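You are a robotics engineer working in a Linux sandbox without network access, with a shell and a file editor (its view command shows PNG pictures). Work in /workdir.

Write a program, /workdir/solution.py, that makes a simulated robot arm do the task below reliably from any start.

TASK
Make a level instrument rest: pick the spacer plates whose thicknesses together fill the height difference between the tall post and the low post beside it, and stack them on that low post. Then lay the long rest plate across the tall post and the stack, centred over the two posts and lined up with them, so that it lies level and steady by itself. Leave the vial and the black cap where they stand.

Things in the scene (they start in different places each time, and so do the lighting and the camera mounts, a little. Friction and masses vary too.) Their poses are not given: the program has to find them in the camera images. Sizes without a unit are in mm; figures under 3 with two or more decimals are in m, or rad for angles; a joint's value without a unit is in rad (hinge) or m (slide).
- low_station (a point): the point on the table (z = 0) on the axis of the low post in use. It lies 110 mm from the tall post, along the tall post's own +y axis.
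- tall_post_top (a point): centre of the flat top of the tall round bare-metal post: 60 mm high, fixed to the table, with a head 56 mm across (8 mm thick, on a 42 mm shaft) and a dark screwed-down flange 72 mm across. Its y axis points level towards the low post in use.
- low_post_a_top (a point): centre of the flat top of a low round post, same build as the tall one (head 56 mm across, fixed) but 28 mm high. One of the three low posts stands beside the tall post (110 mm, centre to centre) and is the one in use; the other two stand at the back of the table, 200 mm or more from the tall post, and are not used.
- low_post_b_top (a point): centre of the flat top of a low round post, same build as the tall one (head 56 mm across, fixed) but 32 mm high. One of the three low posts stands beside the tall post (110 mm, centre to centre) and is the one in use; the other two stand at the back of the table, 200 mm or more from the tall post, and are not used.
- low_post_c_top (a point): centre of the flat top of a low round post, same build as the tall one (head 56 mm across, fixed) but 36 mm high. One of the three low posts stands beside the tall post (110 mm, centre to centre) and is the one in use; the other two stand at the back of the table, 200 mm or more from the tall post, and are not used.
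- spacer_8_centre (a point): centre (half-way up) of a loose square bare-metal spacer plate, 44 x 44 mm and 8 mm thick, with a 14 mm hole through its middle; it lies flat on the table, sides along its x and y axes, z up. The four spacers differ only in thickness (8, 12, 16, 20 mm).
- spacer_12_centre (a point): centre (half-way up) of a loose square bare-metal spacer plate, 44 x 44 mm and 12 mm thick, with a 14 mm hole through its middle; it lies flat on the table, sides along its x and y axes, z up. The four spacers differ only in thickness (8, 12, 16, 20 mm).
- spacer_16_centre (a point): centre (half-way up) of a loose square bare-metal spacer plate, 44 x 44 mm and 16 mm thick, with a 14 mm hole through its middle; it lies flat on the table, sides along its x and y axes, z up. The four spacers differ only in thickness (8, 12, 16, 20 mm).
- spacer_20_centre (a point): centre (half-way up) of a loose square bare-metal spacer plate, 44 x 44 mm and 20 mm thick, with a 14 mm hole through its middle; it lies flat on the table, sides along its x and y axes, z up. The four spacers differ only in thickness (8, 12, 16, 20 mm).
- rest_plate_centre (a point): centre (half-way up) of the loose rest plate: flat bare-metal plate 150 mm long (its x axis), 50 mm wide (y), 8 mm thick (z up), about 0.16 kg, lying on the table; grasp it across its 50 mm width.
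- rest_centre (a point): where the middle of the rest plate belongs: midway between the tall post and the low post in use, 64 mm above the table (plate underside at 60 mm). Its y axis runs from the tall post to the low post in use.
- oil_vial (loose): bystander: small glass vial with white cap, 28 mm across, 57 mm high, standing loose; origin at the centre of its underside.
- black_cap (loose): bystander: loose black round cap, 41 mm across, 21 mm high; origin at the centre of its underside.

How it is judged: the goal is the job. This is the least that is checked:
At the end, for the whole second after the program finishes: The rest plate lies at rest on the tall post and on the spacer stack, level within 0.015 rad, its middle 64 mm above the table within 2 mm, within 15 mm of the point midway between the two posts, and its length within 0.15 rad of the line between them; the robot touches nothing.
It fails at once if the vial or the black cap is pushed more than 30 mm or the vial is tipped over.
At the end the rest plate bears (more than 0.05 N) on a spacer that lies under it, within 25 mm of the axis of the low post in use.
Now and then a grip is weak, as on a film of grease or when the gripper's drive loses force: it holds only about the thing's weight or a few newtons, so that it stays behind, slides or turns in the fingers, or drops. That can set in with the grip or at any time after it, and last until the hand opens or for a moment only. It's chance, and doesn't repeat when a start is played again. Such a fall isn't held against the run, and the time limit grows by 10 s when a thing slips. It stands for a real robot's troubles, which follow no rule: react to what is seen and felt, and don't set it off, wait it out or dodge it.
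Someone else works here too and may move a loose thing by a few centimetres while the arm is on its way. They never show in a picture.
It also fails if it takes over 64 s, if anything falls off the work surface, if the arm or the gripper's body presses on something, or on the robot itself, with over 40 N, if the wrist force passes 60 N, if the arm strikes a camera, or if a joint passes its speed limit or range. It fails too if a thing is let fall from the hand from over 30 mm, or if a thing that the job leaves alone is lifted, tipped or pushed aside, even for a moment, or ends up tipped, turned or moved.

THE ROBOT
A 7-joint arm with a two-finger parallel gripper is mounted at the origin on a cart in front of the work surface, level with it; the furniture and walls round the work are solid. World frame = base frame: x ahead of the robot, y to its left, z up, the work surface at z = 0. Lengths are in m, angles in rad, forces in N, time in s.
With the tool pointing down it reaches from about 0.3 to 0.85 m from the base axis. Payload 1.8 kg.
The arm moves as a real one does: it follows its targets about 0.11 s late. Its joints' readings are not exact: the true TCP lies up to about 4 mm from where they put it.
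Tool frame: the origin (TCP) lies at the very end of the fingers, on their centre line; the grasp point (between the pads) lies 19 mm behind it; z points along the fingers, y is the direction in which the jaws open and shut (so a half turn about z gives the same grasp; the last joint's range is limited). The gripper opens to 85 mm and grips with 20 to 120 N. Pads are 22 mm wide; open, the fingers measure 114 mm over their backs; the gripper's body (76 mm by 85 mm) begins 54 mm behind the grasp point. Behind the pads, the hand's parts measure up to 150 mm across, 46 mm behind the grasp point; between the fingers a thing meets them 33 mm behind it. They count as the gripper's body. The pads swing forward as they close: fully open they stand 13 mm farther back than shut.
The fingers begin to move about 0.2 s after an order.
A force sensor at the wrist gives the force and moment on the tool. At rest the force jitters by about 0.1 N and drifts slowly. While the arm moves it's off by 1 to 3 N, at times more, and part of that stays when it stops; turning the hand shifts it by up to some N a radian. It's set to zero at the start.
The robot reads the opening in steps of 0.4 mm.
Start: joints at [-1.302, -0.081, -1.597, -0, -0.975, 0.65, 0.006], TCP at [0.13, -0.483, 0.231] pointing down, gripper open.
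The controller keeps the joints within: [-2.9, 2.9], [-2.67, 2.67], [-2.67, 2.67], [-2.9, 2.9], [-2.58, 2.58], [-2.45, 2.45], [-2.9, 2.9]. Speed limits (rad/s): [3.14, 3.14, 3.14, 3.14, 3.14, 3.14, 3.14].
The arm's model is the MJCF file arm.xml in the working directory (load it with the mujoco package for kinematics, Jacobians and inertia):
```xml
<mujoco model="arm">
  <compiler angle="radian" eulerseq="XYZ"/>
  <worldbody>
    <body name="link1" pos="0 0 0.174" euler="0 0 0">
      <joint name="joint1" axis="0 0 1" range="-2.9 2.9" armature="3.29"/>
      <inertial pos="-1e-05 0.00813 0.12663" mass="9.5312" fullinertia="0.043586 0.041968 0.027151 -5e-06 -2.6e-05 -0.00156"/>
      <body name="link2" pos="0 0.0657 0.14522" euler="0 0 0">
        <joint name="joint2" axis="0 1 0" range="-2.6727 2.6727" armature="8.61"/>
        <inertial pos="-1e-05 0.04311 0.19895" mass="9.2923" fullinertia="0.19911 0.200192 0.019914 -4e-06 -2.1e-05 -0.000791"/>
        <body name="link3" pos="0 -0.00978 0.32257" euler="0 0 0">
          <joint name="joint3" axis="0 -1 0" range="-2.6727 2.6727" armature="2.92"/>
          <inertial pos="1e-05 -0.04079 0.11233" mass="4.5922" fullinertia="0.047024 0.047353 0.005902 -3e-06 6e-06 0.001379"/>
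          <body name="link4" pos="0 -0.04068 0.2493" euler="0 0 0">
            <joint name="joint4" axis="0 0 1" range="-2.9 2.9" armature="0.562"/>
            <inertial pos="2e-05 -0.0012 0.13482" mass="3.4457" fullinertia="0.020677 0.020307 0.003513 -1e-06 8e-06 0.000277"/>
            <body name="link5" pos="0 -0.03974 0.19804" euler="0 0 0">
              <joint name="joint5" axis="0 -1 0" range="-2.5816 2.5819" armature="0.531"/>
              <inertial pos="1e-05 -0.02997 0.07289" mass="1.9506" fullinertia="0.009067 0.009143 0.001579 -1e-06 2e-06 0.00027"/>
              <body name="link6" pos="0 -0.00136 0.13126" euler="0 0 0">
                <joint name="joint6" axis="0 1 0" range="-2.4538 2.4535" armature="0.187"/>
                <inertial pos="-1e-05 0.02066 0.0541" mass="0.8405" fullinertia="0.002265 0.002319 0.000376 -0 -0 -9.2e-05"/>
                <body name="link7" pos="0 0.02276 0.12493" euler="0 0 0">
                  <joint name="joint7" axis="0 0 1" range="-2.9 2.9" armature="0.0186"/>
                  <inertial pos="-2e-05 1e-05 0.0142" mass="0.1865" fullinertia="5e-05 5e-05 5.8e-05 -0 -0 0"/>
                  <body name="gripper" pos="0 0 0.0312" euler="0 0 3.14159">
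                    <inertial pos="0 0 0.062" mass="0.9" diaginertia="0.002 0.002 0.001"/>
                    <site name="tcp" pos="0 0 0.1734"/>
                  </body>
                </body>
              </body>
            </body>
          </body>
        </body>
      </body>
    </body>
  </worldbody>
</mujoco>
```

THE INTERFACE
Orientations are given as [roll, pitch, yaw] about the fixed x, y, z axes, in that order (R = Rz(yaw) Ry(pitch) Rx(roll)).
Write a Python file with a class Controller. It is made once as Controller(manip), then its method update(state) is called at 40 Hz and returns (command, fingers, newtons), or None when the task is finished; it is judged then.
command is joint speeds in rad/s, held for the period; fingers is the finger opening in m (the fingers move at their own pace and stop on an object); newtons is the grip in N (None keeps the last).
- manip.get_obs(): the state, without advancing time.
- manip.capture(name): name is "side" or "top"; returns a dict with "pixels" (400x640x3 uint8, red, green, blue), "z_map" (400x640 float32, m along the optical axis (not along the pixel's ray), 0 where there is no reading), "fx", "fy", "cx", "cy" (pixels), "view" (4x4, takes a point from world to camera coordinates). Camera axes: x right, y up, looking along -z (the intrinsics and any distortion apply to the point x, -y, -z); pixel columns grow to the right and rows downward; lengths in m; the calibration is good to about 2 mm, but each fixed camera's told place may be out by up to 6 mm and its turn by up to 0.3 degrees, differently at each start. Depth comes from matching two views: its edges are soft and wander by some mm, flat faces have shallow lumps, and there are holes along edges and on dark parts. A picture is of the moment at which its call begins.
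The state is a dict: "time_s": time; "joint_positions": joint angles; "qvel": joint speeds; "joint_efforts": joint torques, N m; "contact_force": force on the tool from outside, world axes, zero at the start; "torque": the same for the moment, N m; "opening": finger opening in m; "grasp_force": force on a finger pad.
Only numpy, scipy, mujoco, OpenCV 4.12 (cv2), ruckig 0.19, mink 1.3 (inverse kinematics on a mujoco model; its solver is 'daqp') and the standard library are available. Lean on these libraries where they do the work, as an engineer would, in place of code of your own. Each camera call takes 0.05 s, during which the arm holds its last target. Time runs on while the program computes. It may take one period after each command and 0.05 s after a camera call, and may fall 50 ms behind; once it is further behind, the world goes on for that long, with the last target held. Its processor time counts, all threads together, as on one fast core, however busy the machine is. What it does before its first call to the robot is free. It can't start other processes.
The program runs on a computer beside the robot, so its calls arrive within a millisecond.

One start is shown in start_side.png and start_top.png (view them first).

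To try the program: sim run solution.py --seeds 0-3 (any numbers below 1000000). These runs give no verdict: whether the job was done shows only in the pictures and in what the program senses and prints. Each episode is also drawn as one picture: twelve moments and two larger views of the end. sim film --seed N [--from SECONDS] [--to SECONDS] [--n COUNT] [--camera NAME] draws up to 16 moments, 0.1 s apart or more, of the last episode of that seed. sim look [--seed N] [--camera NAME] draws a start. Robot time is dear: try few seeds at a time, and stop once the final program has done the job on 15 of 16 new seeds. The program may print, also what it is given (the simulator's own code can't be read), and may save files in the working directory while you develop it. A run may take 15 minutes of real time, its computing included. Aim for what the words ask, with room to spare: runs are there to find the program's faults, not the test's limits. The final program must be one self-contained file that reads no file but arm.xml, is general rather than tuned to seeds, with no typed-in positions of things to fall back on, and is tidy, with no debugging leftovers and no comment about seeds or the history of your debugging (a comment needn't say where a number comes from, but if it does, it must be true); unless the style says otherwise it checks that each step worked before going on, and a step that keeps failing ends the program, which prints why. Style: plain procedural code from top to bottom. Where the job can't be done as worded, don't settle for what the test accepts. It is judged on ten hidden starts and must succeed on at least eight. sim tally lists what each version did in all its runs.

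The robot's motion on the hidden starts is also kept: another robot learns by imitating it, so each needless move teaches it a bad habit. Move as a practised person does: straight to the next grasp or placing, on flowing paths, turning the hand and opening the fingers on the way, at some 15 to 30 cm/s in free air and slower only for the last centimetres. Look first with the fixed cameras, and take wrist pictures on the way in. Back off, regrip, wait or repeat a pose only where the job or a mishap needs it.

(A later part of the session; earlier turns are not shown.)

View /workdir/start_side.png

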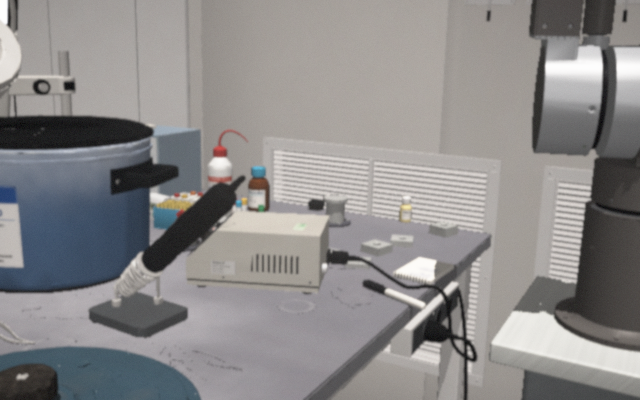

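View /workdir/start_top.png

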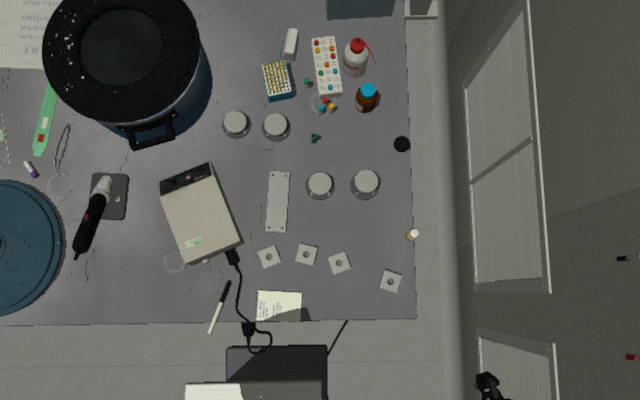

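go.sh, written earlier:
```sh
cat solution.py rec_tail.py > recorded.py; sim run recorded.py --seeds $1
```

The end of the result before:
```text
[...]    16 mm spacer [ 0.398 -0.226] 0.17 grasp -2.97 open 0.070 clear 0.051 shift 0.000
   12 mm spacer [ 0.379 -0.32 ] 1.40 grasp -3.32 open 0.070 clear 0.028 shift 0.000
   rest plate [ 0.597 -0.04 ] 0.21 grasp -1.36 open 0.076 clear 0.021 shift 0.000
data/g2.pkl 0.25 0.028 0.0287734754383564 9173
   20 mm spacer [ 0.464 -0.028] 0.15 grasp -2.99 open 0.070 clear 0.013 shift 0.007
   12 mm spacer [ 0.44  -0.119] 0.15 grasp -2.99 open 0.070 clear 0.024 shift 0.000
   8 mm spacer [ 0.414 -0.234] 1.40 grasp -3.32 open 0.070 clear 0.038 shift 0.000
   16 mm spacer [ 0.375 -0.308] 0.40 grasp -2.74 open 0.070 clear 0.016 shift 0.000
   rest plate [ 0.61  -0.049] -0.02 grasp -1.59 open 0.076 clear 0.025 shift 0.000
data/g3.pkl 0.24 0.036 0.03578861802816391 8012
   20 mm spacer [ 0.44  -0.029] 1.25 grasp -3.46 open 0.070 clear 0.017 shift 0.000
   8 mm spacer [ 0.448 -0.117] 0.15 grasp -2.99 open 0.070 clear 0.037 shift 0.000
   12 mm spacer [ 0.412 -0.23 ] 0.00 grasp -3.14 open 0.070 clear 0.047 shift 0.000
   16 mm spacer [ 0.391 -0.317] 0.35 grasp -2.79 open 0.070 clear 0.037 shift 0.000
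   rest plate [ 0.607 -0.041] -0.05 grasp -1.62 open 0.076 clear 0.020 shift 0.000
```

```bash
cd /workdir; sh go.sh 0-1
```

```text
seed 0: stopped at 3.81 s: the force at the wrist passed 60 N (3.81 s, 0.15 s of it while the program computed)
  peaks (forces smoothed over 0.04 s; joint_speed as a share of its limit): {'wrist_N': 62.35, 'joint_speed': 0.24}
seed 1: ran (5.38 s, 0.15 s of it while the program computed)
  peaks (forces smoothed over 0.04 s; joint_speed as a share of its limit): {'wrist_N': 5.18, 'joint_speed': 0.22}
  printed:
    Stopped: the fingers did not find the table.
    REC rec/1547560.pkl offset [0. 0.] table_z None
seed 0 drawn, picture: /workdir/pics/film_7_0.png
seed 1 drawn, picture: /workdir/pics/film_7_1.png
2 run
```

```bash
cd /workdir; cat > lg.py <<'E'
import pickle,sys,numpy as np
np.set_printoptions(precision=1,suppress=True,linewidth=220)
log,pics=pickle.load(open('rec/%s.pkl'%sys.argv[1],'rb')); a,b,n=map(float,sys.argv[2:5])
for i,l in enumerate(log):
    t=l['time_s']
    if a<=t<=b and i%n==0: print('%.3f'%t,l['p'][:3]*1e3,'%.2f'%l['p'][3],(l['m']-l['p'])[:3]*1e3,l['contact_force'],l['felt'],'%.1f %.1f %.1f'%(l['f']*1e3,l['opening']*1e3,l['grasp_force']), (l['joint_positions']*1e3 if t<1.2 else ''))
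E
python lg.py 1547560 0 1.2 2; python lg.py 1547560 1.2 6 4
```

View /workdir/pics/film_7_0.png

```text
0.000 [0. 0. 0.] 0.00 [ 128.7 -476.6  222.2] [0. 0. 0.] [0. 0. 0.] 85.0 85.5 0.0 [-1301.8   -75.8 -1609.      1.3  -977.2   650.4     6.2]
0.100 [0. 0. 0.] 0.00 [ 128.7 -476.4  221.9] [ 0.1  0.3 -0.3] [ 0.1  0.3 -0.3] 85.0 85.5 0.0 [-1301.8   -75.5 -1609.3     1.3  -977.3   650.4     6.2]
0.250 [0. 0. 0.] 0.00 [ 128.6 -476.   221.4] [-0.1  0.5 -1.1] [-0.1  0.5 -1.1] 85.0 85.1 0.0 [-1301.9   -75.2 -1609.9     1.4  -977.5   650.6     6.2]
0.400 [0. 0. 0.] 0.00 [ 128.7 -476.4  221.9] [ 0.2  0.3 -0.2] [ 0.2  0.3 -0.2] 85.0 85.1 0.0 [-1301.8   -75.5 -1609.4     1.4  -977.4   650.5     6.2]
0.550 [0. 0. 0.] 0.00 [ 128.8 -476.7  222.3] [0.1 0.3 0.4] [0.1 0.3 0.4] 85.0 85.1 0.0 [-1301.8   -75.8 -1608.9     1.3  -977.2   650.4     6.2]
0.725 [0. 0. 0.] 0.00 [ 128.8 -476.7  222.2] [ 0.1 -0.  -0.2] [ 0.1 -0.  -0.2] 85.0 85.1 0.0 [-1301.8   -75.8 -1608.9     1.3  -977.2   650.4     6.2]
0.850 [ 128.7 -476.4  221.8] -2.88 [-0. -0.  0.] [-0.   0.2 -0.4] [-0.   0.2 -0.4] 70.0 85.1 0.0 [-1301.8   -75.5 -1609.4     1.4  -977.4   650.5     6.2]
0.900 [ 129.2 -475.7  221.2] -2.88 [-0.5 -0.9  0.9] [ 0.   0.4 -0. ] [0.  0.3 0. ] 70.0 85.1 0.0 [-1301.8   -75.7 -1609.1     1.3  -977.2   650.4     6.2]
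0.950 [ 131.2 -473.4  218.9] -2.88 [-2.3 -4.2  2.9] [ 0.3 -1.8 -1.2] [ 0.3 -1.7 -1. ] 70.0 85.1 0.0 [-1302.2   -81.2 -1614.8     1.3  -976.6   642.4     6.2]
1.000 [ 135.7 -468.6  214.4] -2.87 [-6.8 -7.9  8.5] [-0.8  2.1 -0.2] [-0.7  1.9  0.1] 70.0 85.1 0.0 [-1301.5   -91.4 -1622.1     1.2  -978.2   637.7     7.2]
1.050 [ 142.5 -460.9  208.6] -2.87 [-12.1 -16.9  16.1] [-0.9 -1.2  1.5] [-0.7 -1.2  1.6] 70.0 85.1 0.0 [-1298.7  -100.  -1627.1     0.8  -976.7   630.2    10.3]
1.100 [ 150.8 -451.2  202.5] -2.87 [-17.2 -25.2  21.2] [-1.8 -1.1  1.2] [-1.3 -0.9  1. ] 70.0 79.3 0.0 [-1290.9  -108.9 -1637.4    -0.3  -976.8   621.3    17.3]
1.150 [ 159.4 -440.5  196.5] -2.86 [-20.  -31.1  23. ] [-1.5 -1.4 -0.2] [-0.9 -1.  -0.4] 70.0 72.8 0.0 [-1276.6  -119.6 -1655.5    -0.4  -976.8   610.7    29.2]
1.200 [ 168.1 -429.6  190.6] -2.86 [-20.8 -34.2  22.7] [-0.3 -0.8 -0.4] [ 0.4 -0.4 -0.5] 70.0 70.1 0.0 
1.250 [ 176.7 -418.7  184.5] -2.86 [-20.9 -34.9  22.5] [-0.  -0.2 -0.2] [ 0.6  0.3 -0.3] 70.0 70.1 0.0 
1.350 [ 194.  -397.   172.3] -2.85 [-20.6 -34.6  23. ] [-0.1  0.2  0.2] [0.3 0.3 0.1] 70.0 70.1 0.0 
1.450 [ 211.3 -375.2  160.1] -2.85 [-19.9 -34.9  23.4] [ 1.   0.8 -0.5] [ 1.   0.7 -0.5] 70.0 70.1 0.0 
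1.550 [ 228.6 -353.4  147.8] -2.84 [-19.3 -34.8  23.4] [-0.   0.7 -0.1] [-0.1  0.5 -0. ] 70.0 70.1 0.0 
1.650 [ 245.8 -331.7  135.6] -2.84 [-18.8 -34.8  23.4] [-0.5  1.2 -0.5] [-0.4  0.7 -0.2] 70.0 70.1 0.0 
1.750 [ 263.1 -309.9  123.4] -2.83 [-18.2 -34.8  23.4] [-0.2  0.4 -0.6] [-0.  -0.  -0.3] 70.0 70.1 0.0 
1.850 [ 280.4 -288.2  111.2] -2.82 [-18.2 -34.   23.3] [0.6 0.5 1.5] [0.7 0.  1.4] 70.0 70.1 0.0 
1.950 [ 297.7 -266.4   99. ] -2.82 [-19.1 -32.4  23. ] [ 0.7  1.1 -0.6] [ 0.6  0.5 -0.7] 70.0 70.1 0.0 
2.050 [ 315.  -244.6   86.7] -2.81 [-18.5 -32.5  23.6] [-0.2  0.4 -0.4] [-0.3 -0.1 -0.3] 70.0 70.1 0.0 
2.150 [ 332.2 -222.9   74.5] -2.81 [-16.7 -33.4  25.6] [ 0.5  1.  -0.1] [ 0.4  0.4 -0. ] 70.0 70.1 0.0 
2.250 [ 349.5 -201.1   62.3] -2.80 [-16.4 -33.   25.4] [ 1.1  0.7 -0.6] [ 0.6  0.  -0.4] 70.0 70.1 0.0 
2.350 [ 366.8 -179.4   50.1] -2.79 [-15.9 -32.7  25.3] [0.2 0.6 0.3] [-0.3 -0.   0.3] 70.0 70.1 0.0 
2.450 [ 384.1 -157.6   41.5] -2.79 [-15.4 -32.4  21.7] [ 0.2 -0.5  0.1] [-0.2 -0.9  0.1] 70.0 70.1 0.0 
2.550 [ 401.4 -135.9   40. ] -2.78 [-18.3 -30.5  10.1] [ 0.5  0.5 -1.5] [-0.1  0.2 -1.5] 70.0 70.1 0.0 
2.650 [ 417.2 -118.1   38.4] -2.78 [-19.4 -25.5   5.7] [-0.2  0.8 -0.4] [-0.3  0.2 -0. ] 70.0 70.1 0.0 
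2.800 [ 425.1 -110.2   28.8] -2.77 [ 0.4 -8.3 14.3] [2.4 1.8 0.9] [1.9 1.2 1. ] 70.0 70.1 0.0 
2.900 [ 425.9 -109.4   13.6] -2.77 [ 3.7 -3.9 24.3] [-0.2  0.5  0.8] [-0.5 -0.2  0.7] 70.0 70.1 0.0 
3.000 [ 425.9 -109.4    1.6] -2.77 [ 8.  -2.7 24.7] [-0.6  0.2 -0.6] [-0.7 -0.4 -0.8] 70.0 70.1 0.0 
3.100 [ 425.9 -109.4   -0.8] -2.77 [11.3 -3.8 15.2] [ 1.  -0.  -0.6] [ 0.6 -0.4 -0.5] 70.0 70.1 0.0 
3.200 [ 425.9 -109.4    1.6] -2.77 [ 8.2 -3.   5.6] [-0.   0.5 -1.6] [-0.4  0.1 -1.2] 70.0 70.1 0.0 
3.300 [ 425.9 -109.4    0.6] -2.77 [10.3 -3.7  7.8] [ 1.4 -0.   0.4] [ 1.  -0.4  0.8] 70.0 70.1 0.0 
3.400 [ 425.9 -109.4   -2.1] -2.77 [ 8.8 -3.   9.8] [-0.1  0.5 -0.6] [-0.3  0.2 -0.3] 70.0 70.1 0.0 
3.500 [ 425.9 -109.4   -3.9] -2.77 [11.7 -3.6 12.4] [ 0.6  0.5 -0.2] [0.5 0.1 0.1] 70.0 70.1 0.0 
3.600 [ 425.9 -109.4   -6.1] -2.77 [12.2 -3.6 13.2] [ 0.6  0.4 -0.4] [ 0.3  0.  -0.2] 70.0 70.1 0.0 
3.700 [ 425.9 -109.4   -8.3] -2.77 [10.9 -3.3 12.1] [ 0.1  0.3 -0.7] [-0.2 -0.1 -0.3] 70.0 70.1 0.0 
3.800 [ 425.9 -109.4  -10.5] -2.77 [10.6 -3.2 11.5] [ 0.4  0.5 -0.3] [0.1 0.1 0. ] 70.0 70.1 0.0 
3.900 [ 425.9 -109.4  -12.7] -2.77 [10.5 -3.2 11.2] [-0.1  0.5 -0.2] [-0.3 -0.   0.2] 70.0 70.1 0.0 
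4.000 [ 425.9 -109.4  -14.7] -2.77 [10.4 -3.1 10.8] [ 0.1  0.5 -0.3] [-0.1  0.   0.1] 70.0 70.1 0.0
```

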